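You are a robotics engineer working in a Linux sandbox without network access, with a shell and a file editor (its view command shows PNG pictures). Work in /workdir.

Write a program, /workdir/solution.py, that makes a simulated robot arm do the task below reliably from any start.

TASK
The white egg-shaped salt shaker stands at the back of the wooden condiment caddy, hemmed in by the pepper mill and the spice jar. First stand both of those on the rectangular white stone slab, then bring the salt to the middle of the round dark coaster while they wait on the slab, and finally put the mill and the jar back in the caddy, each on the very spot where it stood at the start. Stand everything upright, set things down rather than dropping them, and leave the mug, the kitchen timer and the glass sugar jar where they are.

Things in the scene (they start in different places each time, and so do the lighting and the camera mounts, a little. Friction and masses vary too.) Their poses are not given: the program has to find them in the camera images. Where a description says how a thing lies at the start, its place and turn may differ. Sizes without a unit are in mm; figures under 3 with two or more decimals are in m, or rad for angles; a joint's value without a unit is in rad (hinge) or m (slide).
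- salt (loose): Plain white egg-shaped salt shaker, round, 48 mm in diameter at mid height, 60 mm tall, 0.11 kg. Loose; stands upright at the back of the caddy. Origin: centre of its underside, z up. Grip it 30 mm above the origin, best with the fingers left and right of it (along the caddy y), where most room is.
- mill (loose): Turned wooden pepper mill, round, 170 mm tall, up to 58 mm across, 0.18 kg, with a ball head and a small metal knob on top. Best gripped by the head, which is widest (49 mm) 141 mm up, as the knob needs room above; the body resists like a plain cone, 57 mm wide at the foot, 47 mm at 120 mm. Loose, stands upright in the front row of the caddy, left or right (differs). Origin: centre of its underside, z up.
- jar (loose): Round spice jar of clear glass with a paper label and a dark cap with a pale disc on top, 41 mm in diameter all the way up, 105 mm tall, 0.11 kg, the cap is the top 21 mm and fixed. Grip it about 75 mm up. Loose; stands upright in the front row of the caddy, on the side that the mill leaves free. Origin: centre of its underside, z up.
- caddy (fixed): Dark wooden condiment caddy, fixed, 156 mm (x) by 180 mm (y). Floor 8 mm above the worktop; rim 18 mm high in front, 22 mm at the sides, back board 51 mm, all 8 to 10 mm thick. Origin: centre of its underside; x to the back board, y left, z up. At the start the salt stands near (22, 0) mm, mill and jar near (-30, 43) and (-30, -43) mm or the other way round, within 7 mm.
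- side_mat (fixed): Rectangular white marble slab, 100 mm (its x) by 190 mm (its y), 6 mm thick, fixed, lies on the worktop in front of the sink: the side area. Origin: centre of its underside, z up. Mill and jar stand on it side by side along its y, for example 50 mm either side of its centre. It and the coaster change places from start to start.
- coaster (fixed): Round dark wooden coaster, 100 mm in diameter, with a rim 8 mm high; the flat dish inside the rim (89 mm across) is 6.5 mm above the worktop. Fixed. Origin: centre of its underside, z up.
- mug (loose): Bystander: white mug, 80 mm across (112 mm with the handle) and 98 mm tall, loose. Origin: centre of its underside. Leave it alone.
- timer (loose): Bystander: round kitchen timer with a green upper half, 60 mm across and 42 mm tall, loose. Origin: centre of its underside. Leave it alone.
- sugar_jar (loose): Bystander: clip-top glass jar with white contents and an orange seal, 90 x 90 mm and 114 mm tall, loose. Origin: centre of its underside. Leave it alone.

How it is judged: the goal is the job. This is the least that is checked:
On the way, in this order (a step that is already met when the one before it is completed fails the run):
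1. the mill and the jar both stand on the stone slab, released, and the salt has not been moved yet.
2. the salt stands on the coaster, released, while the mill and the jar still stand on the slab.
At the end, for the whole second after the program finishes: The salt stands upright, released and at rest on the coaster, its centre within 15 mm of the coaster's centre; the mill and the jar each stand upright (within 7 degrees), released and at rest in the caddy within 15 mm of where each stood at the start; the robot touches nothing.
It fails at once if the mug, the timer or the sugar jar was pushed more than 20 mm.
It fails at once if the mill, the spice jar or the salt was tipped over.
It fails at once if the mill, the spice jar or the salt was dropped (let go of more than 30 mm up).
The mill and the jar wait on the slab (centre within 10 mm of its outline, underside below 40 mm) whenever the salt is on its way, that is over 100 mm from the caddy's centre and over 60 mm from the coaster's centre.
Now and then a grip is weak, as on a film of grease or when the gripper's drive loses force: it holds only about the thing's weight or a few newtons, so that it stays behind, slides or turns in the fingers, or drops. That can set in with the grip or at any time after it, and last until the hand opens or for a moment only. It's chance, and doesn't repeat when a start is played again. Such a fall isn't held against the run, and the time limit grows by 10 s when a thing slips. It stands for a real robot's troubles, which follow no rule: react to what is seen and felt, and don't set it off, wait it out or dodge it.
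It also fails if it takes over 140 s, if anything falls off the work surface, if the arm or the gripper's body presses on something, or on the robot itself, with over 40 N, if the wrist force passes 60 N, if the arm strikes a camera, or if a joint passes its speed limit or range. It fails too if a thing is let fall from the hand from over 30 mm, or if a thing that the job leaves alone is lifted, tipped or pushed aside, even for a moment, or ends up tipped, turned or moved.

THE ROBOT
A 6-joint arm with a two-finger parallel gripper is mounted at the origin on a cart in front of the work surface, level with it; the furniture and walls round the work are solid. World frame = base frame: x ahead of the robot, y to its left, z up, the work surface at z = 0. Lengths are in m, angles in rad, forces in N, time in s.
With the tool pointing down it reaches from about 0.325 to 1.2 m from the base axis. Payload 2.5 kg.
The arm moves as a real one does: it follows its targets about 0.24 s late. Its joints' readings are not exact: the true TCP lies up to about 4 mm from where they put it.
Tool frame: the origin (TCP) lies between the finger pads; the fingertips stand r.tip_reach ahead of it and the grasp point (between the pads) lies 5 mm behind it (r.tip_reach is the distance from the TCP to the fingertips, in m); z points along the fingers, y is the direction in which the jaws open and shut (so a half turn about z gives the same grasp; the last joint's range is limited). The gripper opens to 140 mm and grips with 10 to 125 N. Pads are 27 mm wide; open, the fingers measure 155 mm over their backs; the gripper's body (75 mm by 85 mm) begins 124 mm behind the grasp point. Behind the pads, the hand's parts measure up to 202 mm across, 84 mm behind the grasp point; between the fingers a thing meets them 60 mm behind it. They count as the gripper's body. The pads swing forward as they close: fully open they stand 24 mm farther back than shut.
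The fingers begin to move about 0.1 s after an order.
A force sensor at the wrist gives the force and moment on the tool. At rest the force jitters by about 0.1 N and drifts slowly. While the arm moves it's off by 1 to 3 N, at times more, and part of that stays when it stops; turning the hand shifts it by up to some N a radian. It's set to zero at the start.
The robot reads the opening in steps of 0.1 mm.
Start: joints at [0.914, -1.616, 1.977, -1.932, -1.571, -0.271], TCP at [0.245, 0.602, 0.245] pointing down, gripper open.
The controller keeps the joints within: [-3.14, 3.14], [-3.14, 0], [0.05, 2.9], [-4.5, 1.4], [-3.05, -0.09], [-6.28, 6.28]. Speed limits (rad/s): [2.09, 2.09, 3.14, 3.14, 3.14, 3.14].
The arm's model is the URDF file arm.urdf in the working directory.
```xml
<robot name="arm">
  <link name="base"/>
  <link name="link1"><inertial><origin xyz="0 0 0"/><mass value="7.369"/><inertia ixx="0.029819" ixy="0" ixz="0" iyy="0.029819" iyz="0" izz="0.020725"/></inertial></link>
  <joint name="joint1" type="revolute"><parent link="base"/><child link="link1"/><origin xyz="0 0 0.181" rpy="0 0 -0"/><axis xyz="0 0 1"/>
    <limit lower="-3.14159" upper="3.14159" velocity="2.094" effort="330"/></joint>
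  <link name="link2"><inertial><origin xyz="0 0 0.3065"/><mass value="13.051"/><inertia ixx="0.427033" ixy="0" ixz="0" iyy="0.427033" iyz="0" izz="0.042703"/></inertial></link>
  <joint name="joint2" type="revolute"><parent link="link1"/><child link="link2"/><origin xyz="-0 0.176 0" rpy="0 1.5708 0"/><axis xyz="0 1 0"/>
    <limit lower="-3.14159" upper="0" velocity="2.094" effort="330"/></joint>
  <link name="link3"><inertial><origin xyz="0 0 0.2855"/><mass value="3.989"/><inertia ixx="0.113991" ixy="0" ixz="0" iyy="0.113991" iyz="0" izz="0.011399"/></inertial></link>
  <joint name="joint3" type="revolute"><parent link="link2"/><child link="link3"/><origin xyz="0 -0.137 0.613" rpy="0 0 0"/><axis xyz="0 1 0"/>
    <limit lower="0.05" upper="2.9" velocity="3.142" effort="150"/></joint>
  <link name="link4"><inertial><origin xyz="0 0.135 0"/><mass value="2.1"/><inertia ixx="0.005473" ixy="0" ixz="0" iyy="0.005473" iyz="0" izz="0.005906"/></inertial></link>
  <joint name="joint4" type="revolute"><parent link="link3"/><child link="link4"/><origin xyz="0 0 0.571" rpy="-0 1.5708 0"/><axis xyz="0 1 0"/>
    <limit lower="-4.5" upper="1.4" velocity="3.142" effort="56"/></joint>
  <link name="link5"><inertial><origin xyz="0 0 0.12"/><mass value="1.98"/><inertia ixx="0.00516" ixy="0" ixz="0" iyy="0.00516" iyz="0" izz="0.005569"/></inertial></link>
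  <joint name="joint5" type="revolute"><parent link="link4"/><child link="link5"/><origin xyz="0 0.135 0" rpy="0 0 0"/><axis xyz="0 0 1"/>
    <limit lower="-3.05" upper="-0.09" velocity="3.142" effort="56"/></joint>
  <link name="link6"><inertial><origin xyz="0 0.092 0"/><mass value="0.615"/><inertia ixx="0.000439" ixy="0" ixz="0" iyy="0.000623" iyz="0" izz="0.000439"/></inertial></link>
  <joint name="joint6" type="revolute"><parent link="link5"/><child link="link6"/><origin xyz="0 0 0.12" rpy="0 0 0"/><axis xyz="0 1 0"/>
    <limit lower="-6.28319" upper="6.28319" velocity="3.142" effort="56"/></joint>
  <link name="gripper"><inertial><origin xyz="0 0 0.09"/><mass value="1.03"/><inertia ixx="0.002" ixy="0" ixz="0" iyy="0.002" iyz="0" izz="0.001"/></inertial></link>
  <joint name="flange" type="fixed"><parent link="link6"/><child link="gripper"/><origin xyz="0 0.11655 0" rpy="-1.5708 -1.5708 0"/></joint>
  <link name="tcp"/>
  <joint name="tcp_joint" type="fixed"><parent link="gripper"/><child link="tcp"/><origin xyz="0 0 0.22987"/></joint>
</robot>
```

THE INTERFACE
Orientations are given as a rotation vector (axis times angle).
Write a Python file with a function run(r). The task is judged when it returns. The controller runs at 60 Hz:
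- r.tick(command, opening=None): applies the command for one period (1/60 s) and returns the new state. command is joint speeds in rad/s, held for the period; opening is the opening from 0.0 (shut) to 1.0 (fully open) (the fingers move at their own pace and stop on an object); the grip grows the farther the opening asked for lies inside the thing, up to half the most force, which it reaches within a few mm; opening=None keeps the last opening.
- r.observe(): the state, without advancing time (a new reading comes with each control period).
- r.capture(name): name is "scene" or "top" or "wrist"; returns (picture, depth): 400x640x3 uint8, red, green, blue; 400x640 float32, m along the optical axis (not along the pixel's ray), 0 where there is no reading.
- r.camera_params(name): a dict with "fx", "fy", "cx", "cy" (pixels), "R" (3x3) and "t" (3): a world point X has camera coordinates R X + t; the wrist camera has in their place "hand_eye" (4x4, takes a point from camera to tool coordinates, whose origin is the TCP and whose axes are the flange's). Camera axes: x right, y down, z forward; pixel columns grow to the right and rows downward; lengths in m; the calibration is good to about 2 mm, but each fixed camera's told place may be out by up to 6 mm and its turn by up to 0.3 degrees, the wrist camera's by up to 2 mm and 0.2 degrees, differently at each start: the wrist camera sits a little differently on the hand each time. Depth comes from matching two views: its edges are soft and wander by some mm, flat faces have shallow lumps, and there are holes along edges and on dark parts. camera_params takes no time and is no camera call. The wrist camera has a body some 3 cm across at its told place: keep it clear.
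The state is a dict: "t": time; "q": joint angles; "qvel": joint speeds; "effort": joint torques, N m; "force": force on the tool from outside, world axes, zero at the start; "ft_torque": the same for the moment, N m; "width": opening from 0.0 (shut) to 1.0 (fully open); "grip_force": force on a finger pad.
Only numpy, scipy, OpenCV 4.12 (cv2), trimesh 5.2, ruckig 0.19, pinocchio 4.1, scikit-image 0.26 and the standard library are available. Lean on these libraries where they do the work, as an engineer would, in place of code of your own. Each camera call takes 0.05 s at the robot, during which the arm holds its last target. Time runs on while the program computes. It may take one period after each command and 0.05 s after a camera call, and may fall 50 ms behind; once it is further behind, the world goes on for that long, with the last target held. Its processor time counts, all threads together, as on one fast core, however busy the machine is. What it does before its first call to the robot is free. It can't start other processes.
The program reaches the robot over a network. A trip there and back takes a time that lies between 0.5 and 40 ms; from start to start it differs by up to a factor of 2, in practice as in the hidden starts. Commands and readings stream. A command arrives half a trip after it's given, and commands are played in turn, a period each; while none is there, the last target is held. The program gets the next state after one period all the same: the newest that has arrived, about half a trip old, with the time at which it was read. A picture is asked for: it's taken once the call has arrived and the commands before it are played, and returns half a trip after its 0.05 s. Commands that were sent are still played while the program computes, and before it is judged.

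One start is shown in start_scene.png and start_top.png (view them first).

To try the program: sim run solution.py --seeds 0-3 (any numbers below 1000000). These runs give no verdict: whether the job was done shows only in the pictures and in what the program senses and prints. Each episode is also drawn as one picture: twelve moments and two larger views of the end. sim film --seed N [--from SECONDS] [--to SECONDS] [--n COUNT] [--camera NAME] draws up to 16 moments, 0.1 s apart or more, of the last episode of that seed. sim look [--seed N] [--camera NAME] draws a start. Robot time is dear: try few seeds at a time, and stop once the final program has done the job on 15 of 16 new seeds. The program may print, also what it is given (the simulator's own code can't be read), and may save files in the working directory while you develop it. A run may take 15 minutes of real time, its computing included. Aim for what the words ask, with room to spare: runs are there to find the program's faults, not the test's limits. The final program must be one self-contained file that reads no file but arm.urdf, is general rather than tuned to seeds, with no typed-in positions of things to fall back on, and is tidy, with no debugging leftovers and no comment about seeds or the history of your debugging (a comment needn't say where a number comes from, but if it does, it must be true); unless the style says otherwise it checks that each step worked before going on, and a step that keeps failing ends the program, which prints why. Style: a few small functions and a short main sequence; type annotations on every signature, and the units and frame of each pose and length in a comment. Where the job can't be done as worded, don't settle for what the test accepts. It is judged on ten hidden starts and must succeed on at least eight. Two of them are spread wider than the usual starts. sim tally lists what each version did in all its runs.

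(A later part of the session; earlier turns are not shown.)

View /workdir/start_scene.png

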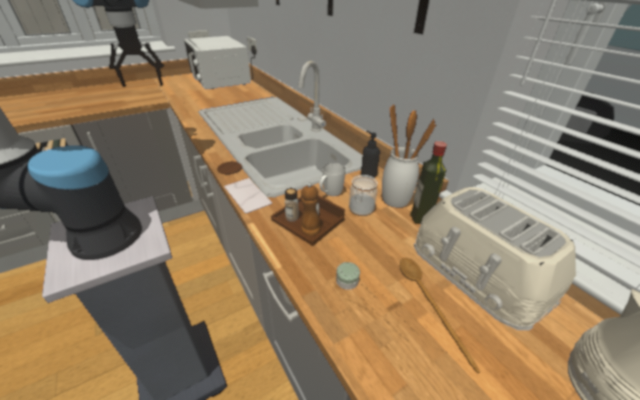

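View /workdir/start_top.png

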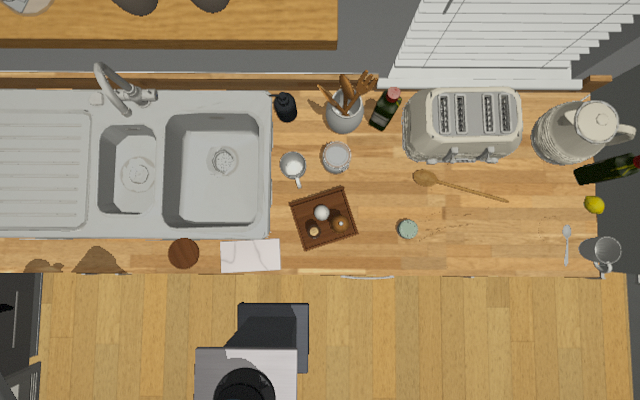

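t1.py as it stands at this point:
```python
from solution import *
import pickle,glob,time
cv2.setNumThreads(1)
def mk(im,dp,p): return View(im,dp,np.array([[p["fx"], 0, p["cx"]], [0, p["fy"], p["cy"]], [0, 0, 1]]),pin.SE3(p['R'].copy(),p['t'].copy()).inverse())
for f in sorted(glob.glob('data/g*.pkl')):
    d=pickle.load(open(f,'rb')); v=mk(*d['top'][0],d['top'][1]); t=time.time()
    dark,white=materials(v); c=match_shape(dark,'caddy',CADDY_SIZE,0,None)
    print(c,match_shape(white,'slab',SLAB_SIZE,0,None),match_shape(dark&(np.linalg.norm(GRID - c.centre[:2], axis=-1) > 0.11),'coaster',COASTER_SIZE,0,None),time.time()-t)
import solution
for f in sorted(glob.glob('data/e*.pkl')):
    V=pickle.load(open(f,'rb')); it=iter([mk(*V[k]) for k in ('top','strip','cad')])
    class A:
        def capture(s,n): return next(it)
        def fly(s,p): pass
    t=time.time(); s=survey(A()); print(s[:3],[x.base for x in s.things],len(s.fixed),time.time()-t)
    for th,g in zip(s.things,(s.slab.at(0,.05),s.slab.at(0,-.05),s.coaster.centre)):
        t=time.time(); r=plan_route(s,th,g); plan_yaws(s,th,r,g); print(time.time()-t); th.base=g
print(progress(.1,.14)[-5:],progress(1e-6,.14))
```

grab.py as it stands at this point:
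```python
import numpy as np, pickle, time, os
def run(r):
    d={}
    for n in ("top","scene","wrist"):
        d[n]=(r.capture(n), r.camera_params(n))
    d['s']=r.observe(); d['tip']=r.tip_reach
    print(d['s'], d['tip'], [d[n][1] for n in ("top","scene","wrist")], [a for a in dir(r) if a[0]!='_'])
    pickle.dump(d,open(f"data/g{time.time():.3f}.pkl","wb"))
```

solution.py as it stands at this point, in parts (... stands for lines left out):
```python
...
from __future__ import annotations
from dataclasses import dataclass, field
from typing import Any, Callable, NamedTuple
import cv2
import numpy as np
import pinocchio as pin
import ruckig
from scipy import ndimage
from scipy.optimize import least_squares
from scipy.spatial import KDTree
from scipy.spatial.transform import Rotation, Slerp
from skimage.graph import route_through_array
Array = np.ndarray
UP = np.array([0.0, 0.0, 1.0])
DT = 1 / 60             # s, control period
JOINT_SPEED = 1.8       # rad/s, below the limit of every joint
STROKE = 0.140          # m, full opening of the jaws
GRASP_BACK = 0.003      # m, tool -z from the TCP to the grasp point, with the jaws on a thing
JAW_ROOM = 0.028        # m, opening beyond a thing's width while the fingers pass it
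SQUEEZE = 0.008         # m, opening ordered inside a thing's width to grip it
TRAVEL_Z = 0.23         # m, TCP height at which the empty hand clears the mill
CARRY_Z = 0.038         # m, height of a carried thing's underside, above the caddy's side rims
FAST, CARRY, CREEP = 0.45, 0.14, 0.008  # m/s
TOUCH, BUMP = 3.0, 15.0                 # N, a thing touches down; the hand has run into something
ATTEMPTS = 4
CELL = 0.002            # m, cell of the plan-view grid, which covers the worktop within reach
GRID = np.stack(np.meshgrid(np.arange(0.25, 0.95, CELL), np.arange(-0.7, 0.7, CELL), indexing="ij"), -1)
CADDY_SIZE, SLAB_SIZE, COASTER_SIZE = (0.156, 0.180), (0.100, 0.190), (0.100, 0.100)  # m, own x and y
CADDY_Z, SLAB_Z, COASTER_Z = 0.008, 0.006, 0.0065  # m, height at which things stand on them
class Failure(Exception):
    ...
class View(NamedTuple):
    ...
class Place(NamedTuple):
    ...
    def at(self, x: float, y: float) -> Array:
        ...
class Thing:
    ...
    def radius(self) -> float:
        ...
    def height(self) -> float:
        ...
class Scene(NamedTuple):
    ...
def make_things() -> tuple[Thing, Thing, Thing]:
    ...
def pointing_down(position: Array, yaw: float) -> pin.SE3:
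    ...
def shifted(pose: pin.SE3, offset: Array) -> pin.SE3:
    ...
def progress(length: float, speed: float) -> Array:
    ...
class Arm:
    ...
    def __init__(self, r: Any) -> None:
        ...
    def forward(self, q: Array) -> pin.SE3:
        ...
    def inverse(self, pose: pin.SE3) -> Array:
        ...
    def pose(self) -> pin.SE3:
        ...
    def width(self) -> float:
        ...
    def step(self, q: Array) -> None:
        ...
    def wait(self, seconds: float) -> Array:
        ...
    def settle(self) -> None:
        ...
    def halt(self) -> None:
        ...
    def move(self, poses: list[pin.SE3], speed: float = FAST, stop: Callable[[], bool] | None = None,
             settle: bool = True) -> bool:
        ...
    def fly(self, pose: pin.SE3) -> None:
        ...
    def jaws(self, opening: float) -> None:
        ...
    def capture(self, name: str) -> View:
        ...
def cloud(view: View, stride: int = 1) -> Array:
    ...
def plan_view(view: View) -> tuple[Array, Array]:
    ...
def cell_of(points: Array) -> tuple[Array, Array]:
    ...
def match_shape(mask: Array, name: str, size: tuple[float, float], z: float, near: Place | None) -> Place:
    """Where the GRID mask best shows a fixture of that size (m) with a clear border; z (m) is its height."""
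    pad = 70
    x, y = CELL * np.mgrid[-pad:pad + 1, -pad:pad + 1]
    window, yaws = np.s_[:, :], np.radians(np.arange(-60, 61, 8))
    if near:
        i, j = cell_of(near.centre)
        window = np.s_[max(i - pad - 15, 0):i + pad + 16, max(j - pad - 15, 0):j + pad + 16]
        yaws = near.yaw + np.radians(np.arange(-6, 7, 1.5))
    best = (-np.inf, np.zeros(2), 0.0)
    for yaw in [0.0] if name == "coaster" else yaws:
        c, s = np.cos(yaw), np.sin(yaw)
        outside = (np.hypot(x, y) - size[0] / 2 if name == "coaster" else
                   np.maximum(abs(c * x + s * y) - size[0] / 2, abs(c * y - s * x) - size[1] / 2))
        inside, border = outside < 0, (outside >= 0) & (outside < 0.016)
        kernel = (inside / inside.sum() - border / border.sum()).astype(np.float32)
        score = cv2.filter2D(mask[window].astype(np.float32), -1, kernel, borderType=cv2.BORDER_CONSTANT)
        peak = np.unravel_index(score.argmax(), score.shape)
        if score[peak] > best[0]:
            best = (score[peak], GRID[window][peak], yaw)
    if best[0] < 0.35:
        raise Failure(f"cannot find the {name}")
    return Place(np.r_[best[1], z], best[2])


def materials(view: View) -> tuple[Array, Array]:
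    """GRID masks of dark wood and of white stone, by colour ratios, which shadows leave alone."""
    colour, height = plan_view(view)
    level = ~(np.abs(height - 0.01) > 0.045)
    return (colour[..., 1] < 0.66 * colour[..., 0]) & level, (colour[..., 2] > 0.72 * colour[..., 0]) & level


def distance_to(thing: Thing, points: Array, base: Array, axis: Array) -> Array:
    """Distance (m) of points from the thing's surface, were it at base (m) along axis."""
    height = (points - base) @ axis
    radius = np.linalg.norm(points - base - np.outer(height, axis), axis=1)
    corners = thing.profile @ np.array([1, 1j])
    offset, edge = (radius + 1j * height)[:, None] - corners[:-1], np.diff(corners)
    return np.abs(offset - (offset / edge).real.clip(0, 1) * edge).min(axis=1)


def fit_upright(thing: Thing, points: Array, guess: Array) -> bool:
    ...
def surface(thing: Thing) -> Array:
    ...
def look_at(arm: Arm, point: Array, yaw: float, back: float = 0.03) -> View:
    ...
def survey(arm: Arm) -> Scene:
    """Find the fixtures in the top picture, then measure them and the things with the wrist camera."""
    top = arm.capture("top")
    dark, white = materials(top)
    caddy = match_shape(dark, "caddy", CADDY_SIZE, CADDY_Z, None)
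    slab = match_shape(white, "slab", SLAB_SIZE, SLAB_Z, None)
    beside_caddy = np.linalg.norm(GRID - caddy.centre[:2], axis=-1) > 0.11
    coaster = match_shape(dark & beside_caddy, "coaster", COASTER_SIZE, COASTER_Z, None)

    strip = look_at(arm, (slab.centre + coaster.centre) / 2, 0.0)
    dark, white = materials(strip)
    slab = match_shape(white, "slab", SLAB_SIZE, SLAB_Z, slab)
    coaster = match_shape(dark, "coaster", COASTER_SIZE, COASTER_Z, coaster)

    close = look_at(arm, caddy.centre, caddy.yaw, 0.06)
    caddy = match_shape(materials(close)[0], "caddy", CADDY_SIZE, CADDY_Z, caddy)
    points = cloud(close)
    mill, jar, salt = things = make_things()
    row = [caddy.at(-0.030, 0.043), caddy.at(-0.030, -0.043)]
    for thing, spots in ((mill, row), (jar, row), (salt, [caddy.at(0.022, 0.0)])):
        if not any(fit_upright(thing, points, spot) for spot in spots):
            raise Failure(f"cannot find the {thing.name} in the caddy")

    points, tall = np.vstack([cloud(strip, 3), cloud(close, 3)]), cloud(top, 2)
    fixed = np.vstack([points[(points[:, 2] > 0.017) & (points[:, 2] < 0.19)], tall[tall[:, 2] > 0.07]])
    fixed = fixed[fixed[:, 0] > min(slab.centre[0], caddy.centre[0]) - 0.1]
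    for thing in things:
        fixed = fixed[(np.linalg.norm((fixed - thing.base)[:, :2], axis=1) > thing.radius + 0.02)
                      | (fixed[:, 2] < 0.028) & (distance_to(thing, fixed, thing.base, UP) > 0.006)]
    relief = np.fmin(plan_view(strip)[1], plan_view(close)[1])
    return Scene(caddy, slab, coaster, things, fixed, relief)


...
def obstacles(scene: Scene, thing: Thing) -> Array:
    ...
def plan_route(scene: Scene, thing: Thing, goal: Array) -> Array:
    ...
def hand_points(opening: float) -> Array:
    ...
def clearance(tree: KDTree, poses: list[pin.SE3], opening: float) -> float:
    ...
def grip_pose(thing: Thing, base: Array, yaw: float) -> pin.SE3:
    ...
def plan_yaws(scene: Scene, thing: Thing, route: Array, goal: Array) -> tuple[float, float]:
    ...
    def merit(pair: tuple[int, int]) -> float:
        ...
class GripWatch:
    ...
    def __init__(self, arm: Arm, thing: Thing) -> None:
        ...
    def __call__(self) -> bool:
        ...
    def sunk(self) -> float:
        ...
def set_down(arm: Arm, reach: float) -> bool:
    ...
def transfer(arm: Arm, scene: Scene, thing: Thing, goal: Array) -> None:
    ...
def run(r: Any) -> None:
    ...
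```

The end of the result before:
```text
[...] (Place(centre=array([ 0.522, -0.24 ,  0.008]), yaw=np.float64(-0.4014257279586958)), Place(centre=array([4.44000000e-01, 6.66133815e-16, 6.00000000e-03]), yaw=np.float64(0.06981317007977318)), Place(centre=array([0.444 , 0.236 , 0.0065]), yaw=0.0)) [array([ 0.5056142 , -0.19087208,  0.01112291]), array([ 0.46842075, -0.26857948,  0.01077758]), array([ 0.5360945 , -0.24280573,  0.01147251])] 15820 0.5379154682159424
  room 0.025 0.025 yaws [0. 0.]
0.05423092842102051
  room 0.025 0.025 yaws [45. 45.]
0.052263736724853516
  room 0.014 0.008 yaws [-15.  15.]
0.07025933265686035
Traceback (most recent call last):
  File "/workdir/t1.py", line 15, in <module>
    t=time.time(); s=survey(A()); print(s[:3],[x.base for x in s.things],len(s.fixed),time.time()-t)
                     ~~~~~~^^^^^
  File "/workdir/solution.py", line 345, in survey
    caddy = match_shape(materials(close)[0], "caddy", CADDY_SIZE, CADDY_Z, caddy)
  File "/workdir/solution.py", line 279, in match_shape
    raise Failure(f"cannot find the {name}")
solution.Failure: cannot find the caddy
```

```bash
cd /workdir; cat > t2.py <<'E'
from solution import *
import pickle,glob,time
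def mk(im,dp,p): return View(im,dp,np.array([[p["fx"], 0, p["cx"]], [0, p["fy"], p["cy"]], [0, 0, 1]]),pin.SE3(p['R'].copy(),p['t'].copy()).inverse())
rows=[]
for f in sorted(glob.glob('data/e*.pkl')):
    V=pickle.load(open(f,'rb'))
    for k in ('strip','cad'):
        v=mk(*V[k]); c,h=plan_view(v); d,w=materials(v)
        g=lambda a,l,h: cv2.applyColorMap(np.clip((np.nan_to_num(a)-l)/(h-l)*255,0,255).astype('u1'),cv2.COLORMAP_TURBO)
        rows.append(np.hstack([np.nan_to_num(c-1).astype('u1')[::-1,::-1,::-1],g(c[...,1]/c[...,0],.4,1)[::-1,::-1],(np.dstack([d,w,w])*255).astype('u1')[::-1,::-1]]))
cv2.imwrite('pics/a.png',np.vstack(rows))
E
python t2.py
```

View /workdir/pics/a.png

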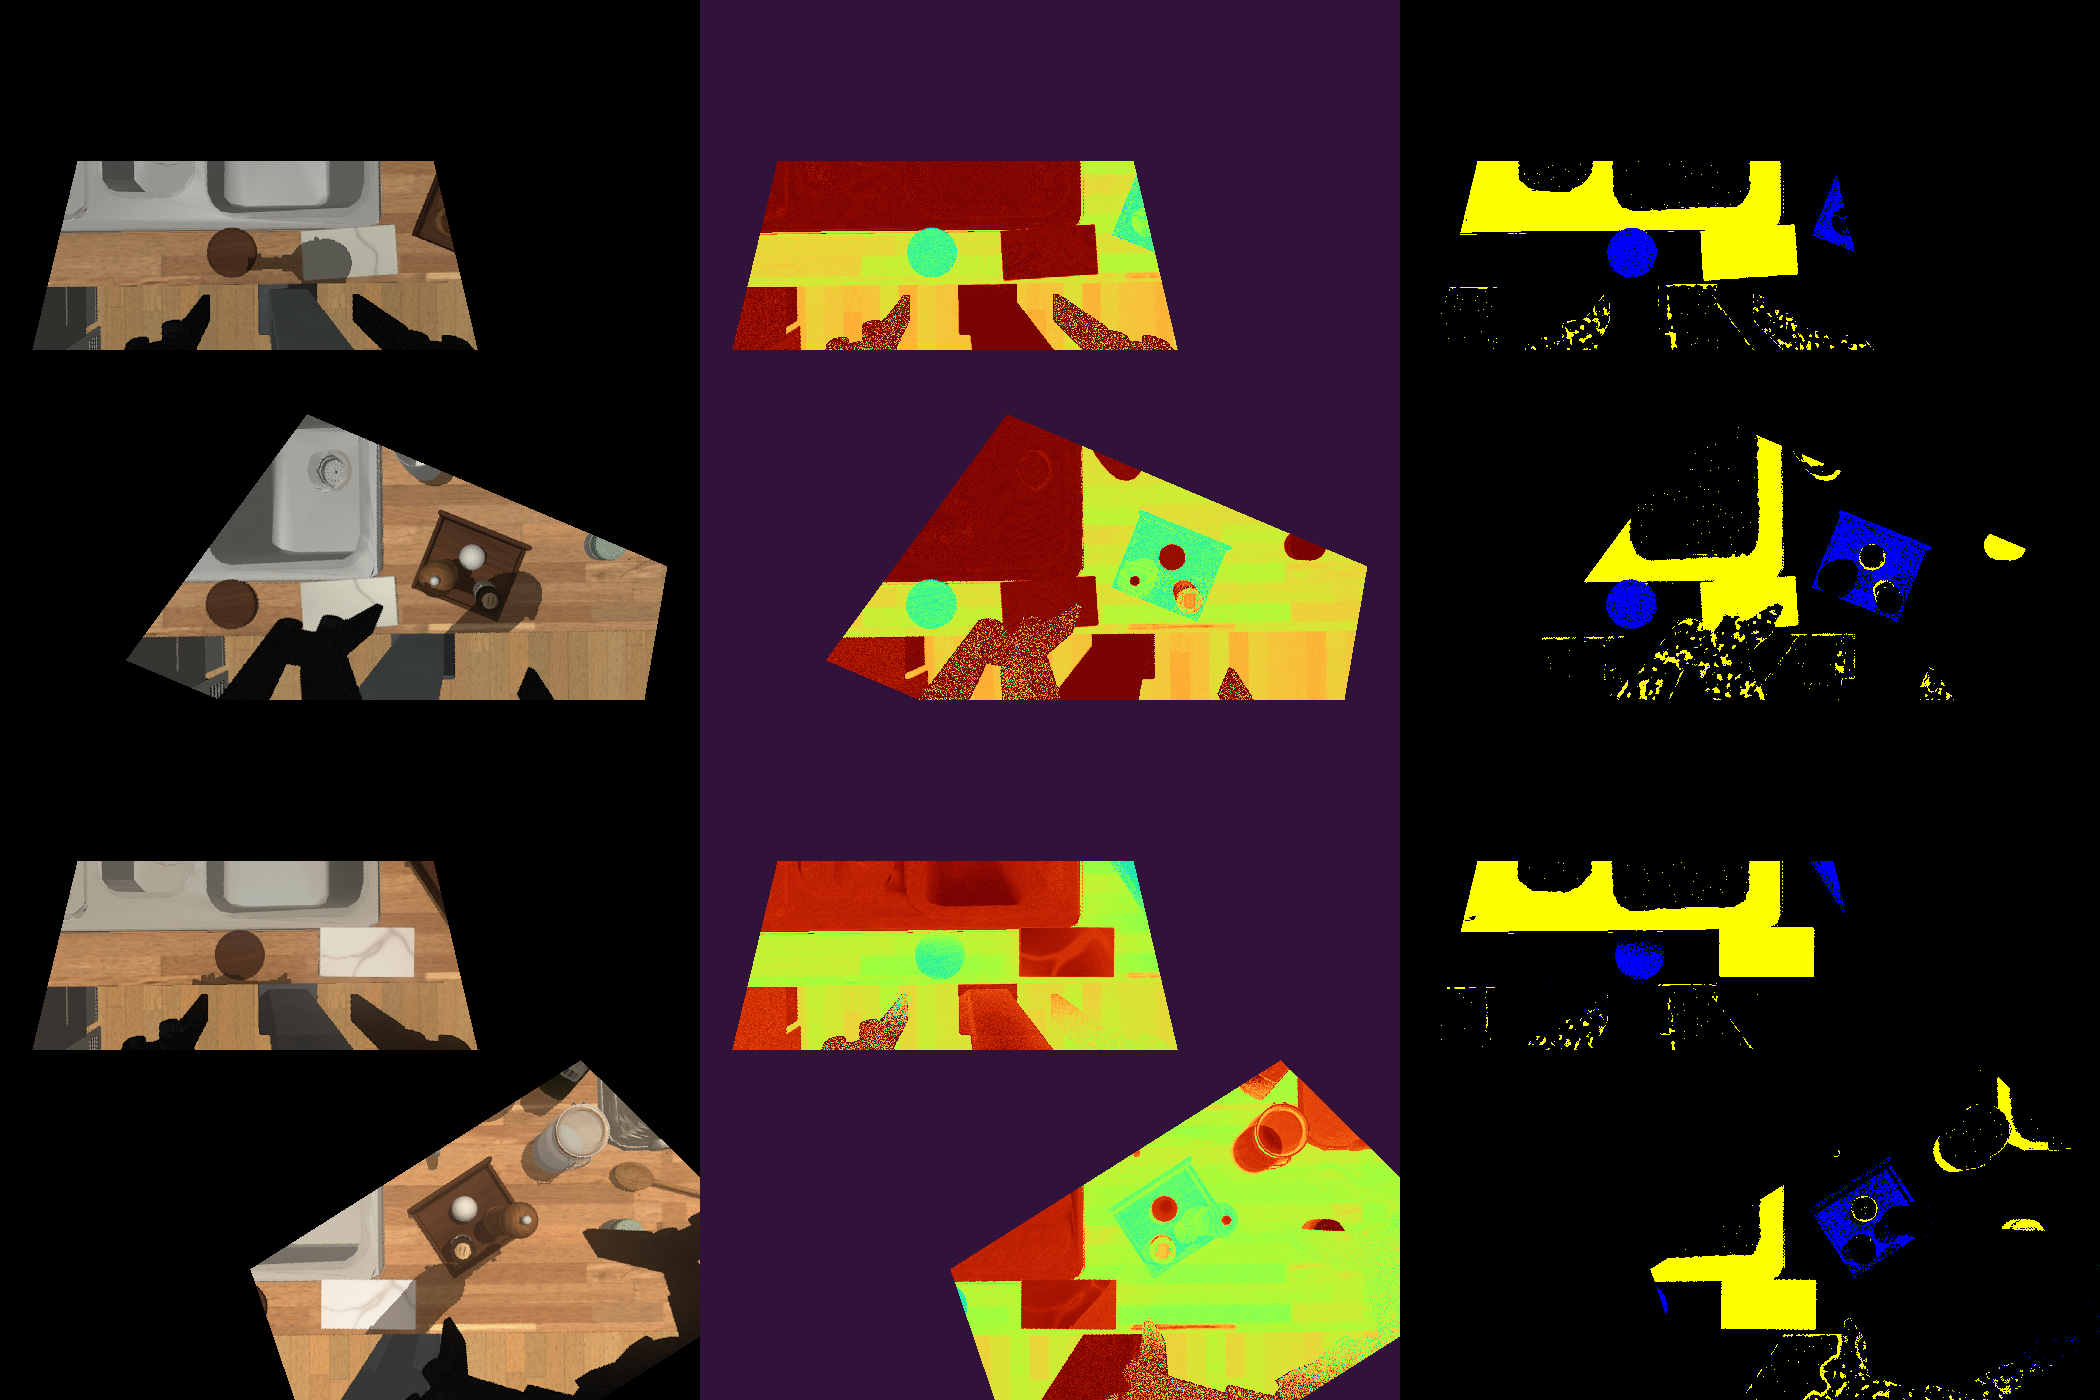

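```bash
cd /workdir; python - <<'E'
s=open('solution.py').read()
a=s.index('def materials'); b=s.index('def distance_to')
s=s[:a]+'''def materials(view: View, step_weight: float) -> tuple[Array, Array]:
    """How much (0 to 1) each GRID cell looks like a fixture of dark wood, and like one of white stone.

    Colour ratios, which shadows leave alone, are compared with the worktop's; step_weight is the
    share given to the fixtures' 6 mm step, which only a close view resolves.
    """
    colour, height = plan_view(view)
    green, blue = (cv2.blur(colour[..., c] / colour[..., 0], (3, 3)) for c in (1, 2))
    wood = (np.abs(height) < 0.02) & (blue < 0.7)
    dark = ((np.median(green[wood]) - green - 0.02) / 0.08).clip(0, 1)
    white = ((blue - np.median(blue[wood]) - 0.1) / 0.2).clip(0, 1)
    step = ((height - np.median(height[wood]) - 0.001) / 0.004).clip(0, 1)
    return tuple(np.nan_to_num((1 - step_weight) * hue + step_weight * step) * (height > -0.03) for hue in (dark, white))


'''+s[b:]
s=s.replace('materials(top)','materials(top, 0.0)').replace('materials(strip)','materials(strip, 0.5)').replace('materials(close)','materials(close, 0.5)')
s=s.replace('''    if best[0] < 0.35:''','''    print(f"  {name} {best[0]:.2f} {best[1].round(3)} {best[2]:.2f}")
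    if best[0] < 0.25:''')
open('solution.py','w').write(s)
E
sed -i 's/materials(v)/materials(v,0)/; s/dark&(/dark*(/' t1.py; sed -i 's/dark & beside/dark * beside/' solution.py; python t1.py | grep -v Place
cat > devtail.py <<'E'

# ---- development wrapper
import pickle, time
_run=run
def run(r):
    log=[]; views=[]
    step0=Arm.step; cap0=Arm.capture
    def step(s,q):
        step0(s,q); t=s.state; log.append(np.r_[t['t'],s.target,t['q'],t['force'],t['width']*.14,t['grip_force'],s.opening,t['ft_torque']])
    def cap(s,n):
        v=cap0(s,n); views.append((s.state['t'],v.colour,v.depth,v.K,v.pose.homogeneous.copy(),s.pose.homogeneous.copy())); return v
    Arm.step=step; Arm.capture=cap
    tag=f"{time.time():.3f}"; print('tag',tag)
    try: _run(r)
    finally:
        print('end',r.observe()['t'])
        np.save(f'data/l{tag}.npy',np.array(log))
        keep=views[:3]+views[3:][-40:]
        pickle.dump(keep,open(f'data/v{tag}.pkl','wb'))
E
cat solution.py devtail.py > dev.py; time sim run dev.py --seeds 0-1
```

```text
  caddy 0.55 [ 0.572 -0.374] -0.21
  slab 0.71 [ 0.444 -0.012] -0.07
  coaster 0.92 [0.448 0.228] 0.00
  caddy 0.62 [ 0.59 -0.36] 0.21
  slab 0.73 [ 0.444 -0.042] -0.07
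  coaster 0.90 [0.438 0.21 ] 0.00
  caddy 0.63 [ 0.518 -0.244] -0.35
  slab 0.69 [ 0.446 -0.002] 0.07
  coaster 0.92 [0.45  0.232] 0.00
  caddy 0.63 [ 0.608 -0.236] 0.63
  slab 0.70 [ 0.436 -0.032] 0.07
  coaster 0.92 [0.436 0.22 ] 0.00
  caddy 0.45 [ 0.51  -0.226] -0.07
  slab 0.65 [0.438 0.212] -0.07
  coaster 0.90 [0.438 0.   ] 0.00
  caddy 0.53 [ 0.544 -0.352] -0.63
  slab 0.71 [ 0.442 -0.016] -0.07
  coaster 0.84 [0.44  0.214] 0.00
  caddy 0.63 [ 0.518 -0.244] -0.35
  slab 0.69 [ 0.446 -0.002] 0.07
  coaster 0.92 [0.45  0.232] 0.00
  slab 0.71 [0.444 0.   ] 0.07
  coaster 0.84 [0.444 0.236] 0.00
  caddy 0.53 [ 0.52 -0.24] -0.40
  room 0.025 0.025 yaws [0. 0.]
0.05320239067077637
  room 0.025 0.025 yaws [45. 45.]
0.05009627342224121
  room 0.014 0.008 yaws [-15.  15.]
0.0682833194732666
  caddy 0.63 [ 0.608 -0.236] 0.63
  slab 0.70 [ 0.436 -0.032] 0.07
  coaster 0.92 [0.436 0.22 ] 0.00
  slab 0.76 [ 0.444 -0.034] -0.01
  coaster 0.67 [0.438 0.22 ] 0.00
  caddy 0.36 [ 0.614 -0.236] 0.55
  room 0.025 0.025 yaws [0. 0.]
0.055909156799316406
  room 0.025 0.025 yaws [-30. -45.]
0.04724931716918945
  room 0.025 0.010 yaws [30. 15.]
0.06812143325805664
[0.09993937 0.09998843 0.09999979 0.1        0.1       ] [9.99478451e-07 1.00000000e-06 1.00000000e-06]
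seed 0: stopped at 82.65 s: the program stopped with an error, or used up its computing time (82.65 s, 0.87 s of it while the program computed)
  peaks (forces smoothed over 0.04 s; joint_speed as a share of its limit): {'wrist_N': 15.98, 'joint_speed': 0.5}
  printed:
    Traceback (most recent call last):
      File "/workdir/dev.py", line 529, in run
        pickle.dump(keep,open(f'data/v{tag}.pkl','wb'))
        ~~~~~~~~~~~^^^^^^^^^^^^^^^^^^^^^^^^^^^^^^^^^^^^
    OSError: [Errno 27] File too large
    tag 1799214176.018
      caddy 0.63 [ 0.518 -0.244] -0.35
      slab 0.69 [ 0.446 -0.002] 0.07
      coaster 0.92 [0.45  0.232] 0.00
      slab 0.71 [0.444 0.   ] 0.07
      coaster 0.86 [0.442 0.236] 0.00
      caddy 0.52 [ 0.52 -0.24] -0.40
      room 0.025 0.025 yaws [0. 0.]
    mill True [ 3.97768679e-04 -7.73425769e-05  3.57630947e-03]
    mill 18.9917 [ 0.0002 -0.0001  0.003 ]
      room 0.025 0.025 yaws [-15. -45.]
    jar True [ 0.00048341 -0.00027734  0.00324492]
    jar 34.4083 [-0.0046  0.0042  0.003 ]
      room 0.025 0.008 yaws [-15.  15.]
    salt True [0.00065234 0.00012312 0.00510268]
    salt 52.6583 [-0.0005  0.0013  0.0045]
      room 0.025 0.025 yaws [-45. -45.]
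    jar True [ 0.00033471 -0.00034667  0.00053219]
    jar 67.8 [0.0033 0.004  0.0003]
      room 0.025 0.025 yaws [15. 15.]
    mill True [ 3.09911642e-04 -6.04973884e-05  6.48722967e-04]
    mill 82.6333 [0.0004 0.0007 0.    ]
    Done.
    end 82.6333
seed 1: stopped at 81.58 s: the program stopped with an error, or used up its computing time (81.58 s, 0.85 s of it while the program computed)
  peaks (forces smoothed over 0.04 s; joint_speed as a share of its limit): {'wrist_N': 12.49, 'joint_speed': 0.52}
  printed:
    Traceback (most recent call last):
      File "/workdir/dev.py", line 529, in run
        pickle.dump(keep,open(f'data/v{tag}.pkl','wb'))
        ~~~~~~~~~~~^^^^^^^^^^^^^^^^^^^^^^^^^^^^^^^^^^^^
    OSError: [Errno 27] File too large
    tag 1799214176.074
      caddy 0.63 [ 0.608 -0.236] 0.63
      slab 0.70 [ 0.436 -0.032] 0.07
      coaster 0.92 [0.436 0.22 ] 0.00
      slab 0.76 [ 0.444 -0.034] -0.01
      coaster 0.66 [0.438 0.22 ] 0.00
      caddy 0.35 [ 0.614 -0.236] 0.58
      room 0.025 0.025 yaws [0. 0.]
    mill True [ 2.63956258e-04 -6.83016059e-05  3.98396492e-03]
    mill 20.55 [-0.0001 -0.0005  0.0033]
      room 0.025 0.025 yaws [-30. -45.]
    jar True [ 0.00037616 -0.00023511  0.00393233]
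    jar 34.6583 [ 0.0011 -0.0015  0.0036]
      room 0.018 0.011 yaws [15. 15.]
    salt True [4.17570969e-04 6.63953238e-05 6.22264528e-03]
    salt 51.7667 [-0.0003  0.0023  0.0055]
      room 0.025 0.025 yaws [-45. -45.]
    jar True [ 0.00028297 -0.00022917  0.00055856]
    jar 65.8833 [-0.0001  0.0024  0.0002]
      room 0.025 0.025 yaws [0. 0.]
    mill True [ 1.72981013e-04 -6.72979985e-05  6.86935561e-04]
    mill 81.575 [-0.0003  0.0002 -0.0001]
    Done.
    end 81.575
seed 0 drawn, picture: /workdir/pics/film_10_0.png
seed 1 drawn, picture: /workdir/pics/film_10_1.png
2 run

real	1m57.991s
user	0m0.025s
sys	0m0.005s
```

View /workdir/pics/film_10_0.png

```bash
cd /workdir; ls -la data | tail -5; cat > plot.py <<'E'
import sys,numpy as np,cv2,pinocchio as pin
m=pin.buildModelFromUrdf('arm.urdf');D=m.createData();fid=m.getFrameId('tcp')
def fk(q): pin.framesForwardKinematics(m,D,q); return D.oMf[fid].translation.copy()
L=np.load(f'data/l{sys.argv[1]}.npy')
if len(sys.argv)>2: L=L[(L[:,0]>float(sys.argv[2]))&(L[:,0]<float(sys.argv[3]))]
t=L[:,0]; P=np.array([fk(q) for q in L[:,7:13]]); C=np.array([fk(q) for q in L[:,1:7]])
W=1800; pans=[]
for name,Y in (('z',np.c_[P[:,2],C[:,2]]*1e3),('speed',np.linalg.norm(np.gradient(P,axis=0),axis=1)[:,None]*60),('F',L[:,13:16]),('w',L[:,[16,18]]*1e3),('grip',L[:,17:18])):
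    im=np.full((230,W,3),255,'u1'); lo,hi=Y.min(),Y.max()+1e-9
    x=lambda t_:((t_-t[0])/(t[-1]-t[0])*(W-80)+60)
    for k in np.arange(np.ceil(t[0]),t[-1],1 if t[-1]-t[0]<30 else 5): cv2.line(im,(int(x(k)),0),(int(x(k)),230),(225,)*3); cv2.putText(im,f'{k:.0f}',(int(x(k)),226),0,.4,(0,0,0))
    for y,c in zip(Y.T,((0,0,255),(0,160,0),(255,0,0))): cv2.polylines(im,[np.c_[x(t),210-(y-lo)/(hi-lo)*195].astype('i4')],False,c)
    cv2.putText(im,f'{hi:.2f} {name}',(0,12),0,.45,(0,0,0)); cv2.putText(im,f'{lo:.2f}',(0,212),0,.45,(0,0,0)); pans.append(im)
cv2.imwrite('pics/p.png',np.vstack(pans))
E
python plot.py 1799214176.018 4 36
```

View /workdir/pics/p.png

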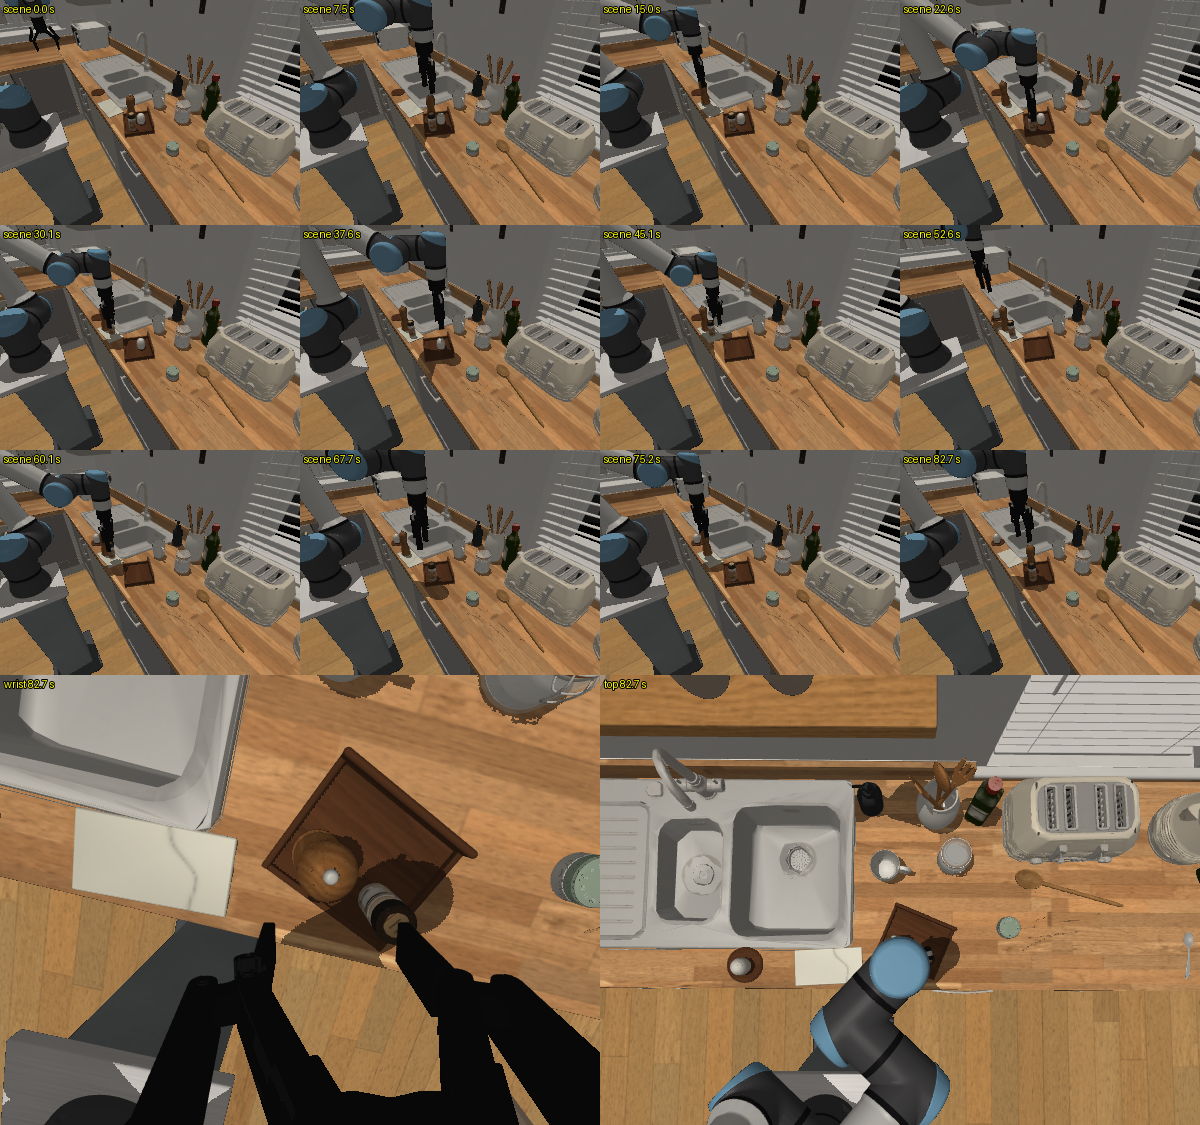

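```text
-rw-r--r-- 1 agent agent  5377618 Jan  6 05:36 g1799213760.070.pkl
-rw-r--r-- 1 agent agent   742496 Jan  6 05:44 l1799214176.018.npy
-rw-r--r-- 1 agent agent   745136 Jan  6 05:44 l1799214176.074.npy
-rw-r--r-- 1 agent agent 67108864 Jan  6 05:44 v1799214176.018.pkl
-rw-r--r-- 1 agent agent 67108864 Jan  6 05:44 v1799214176.074.pkl
```

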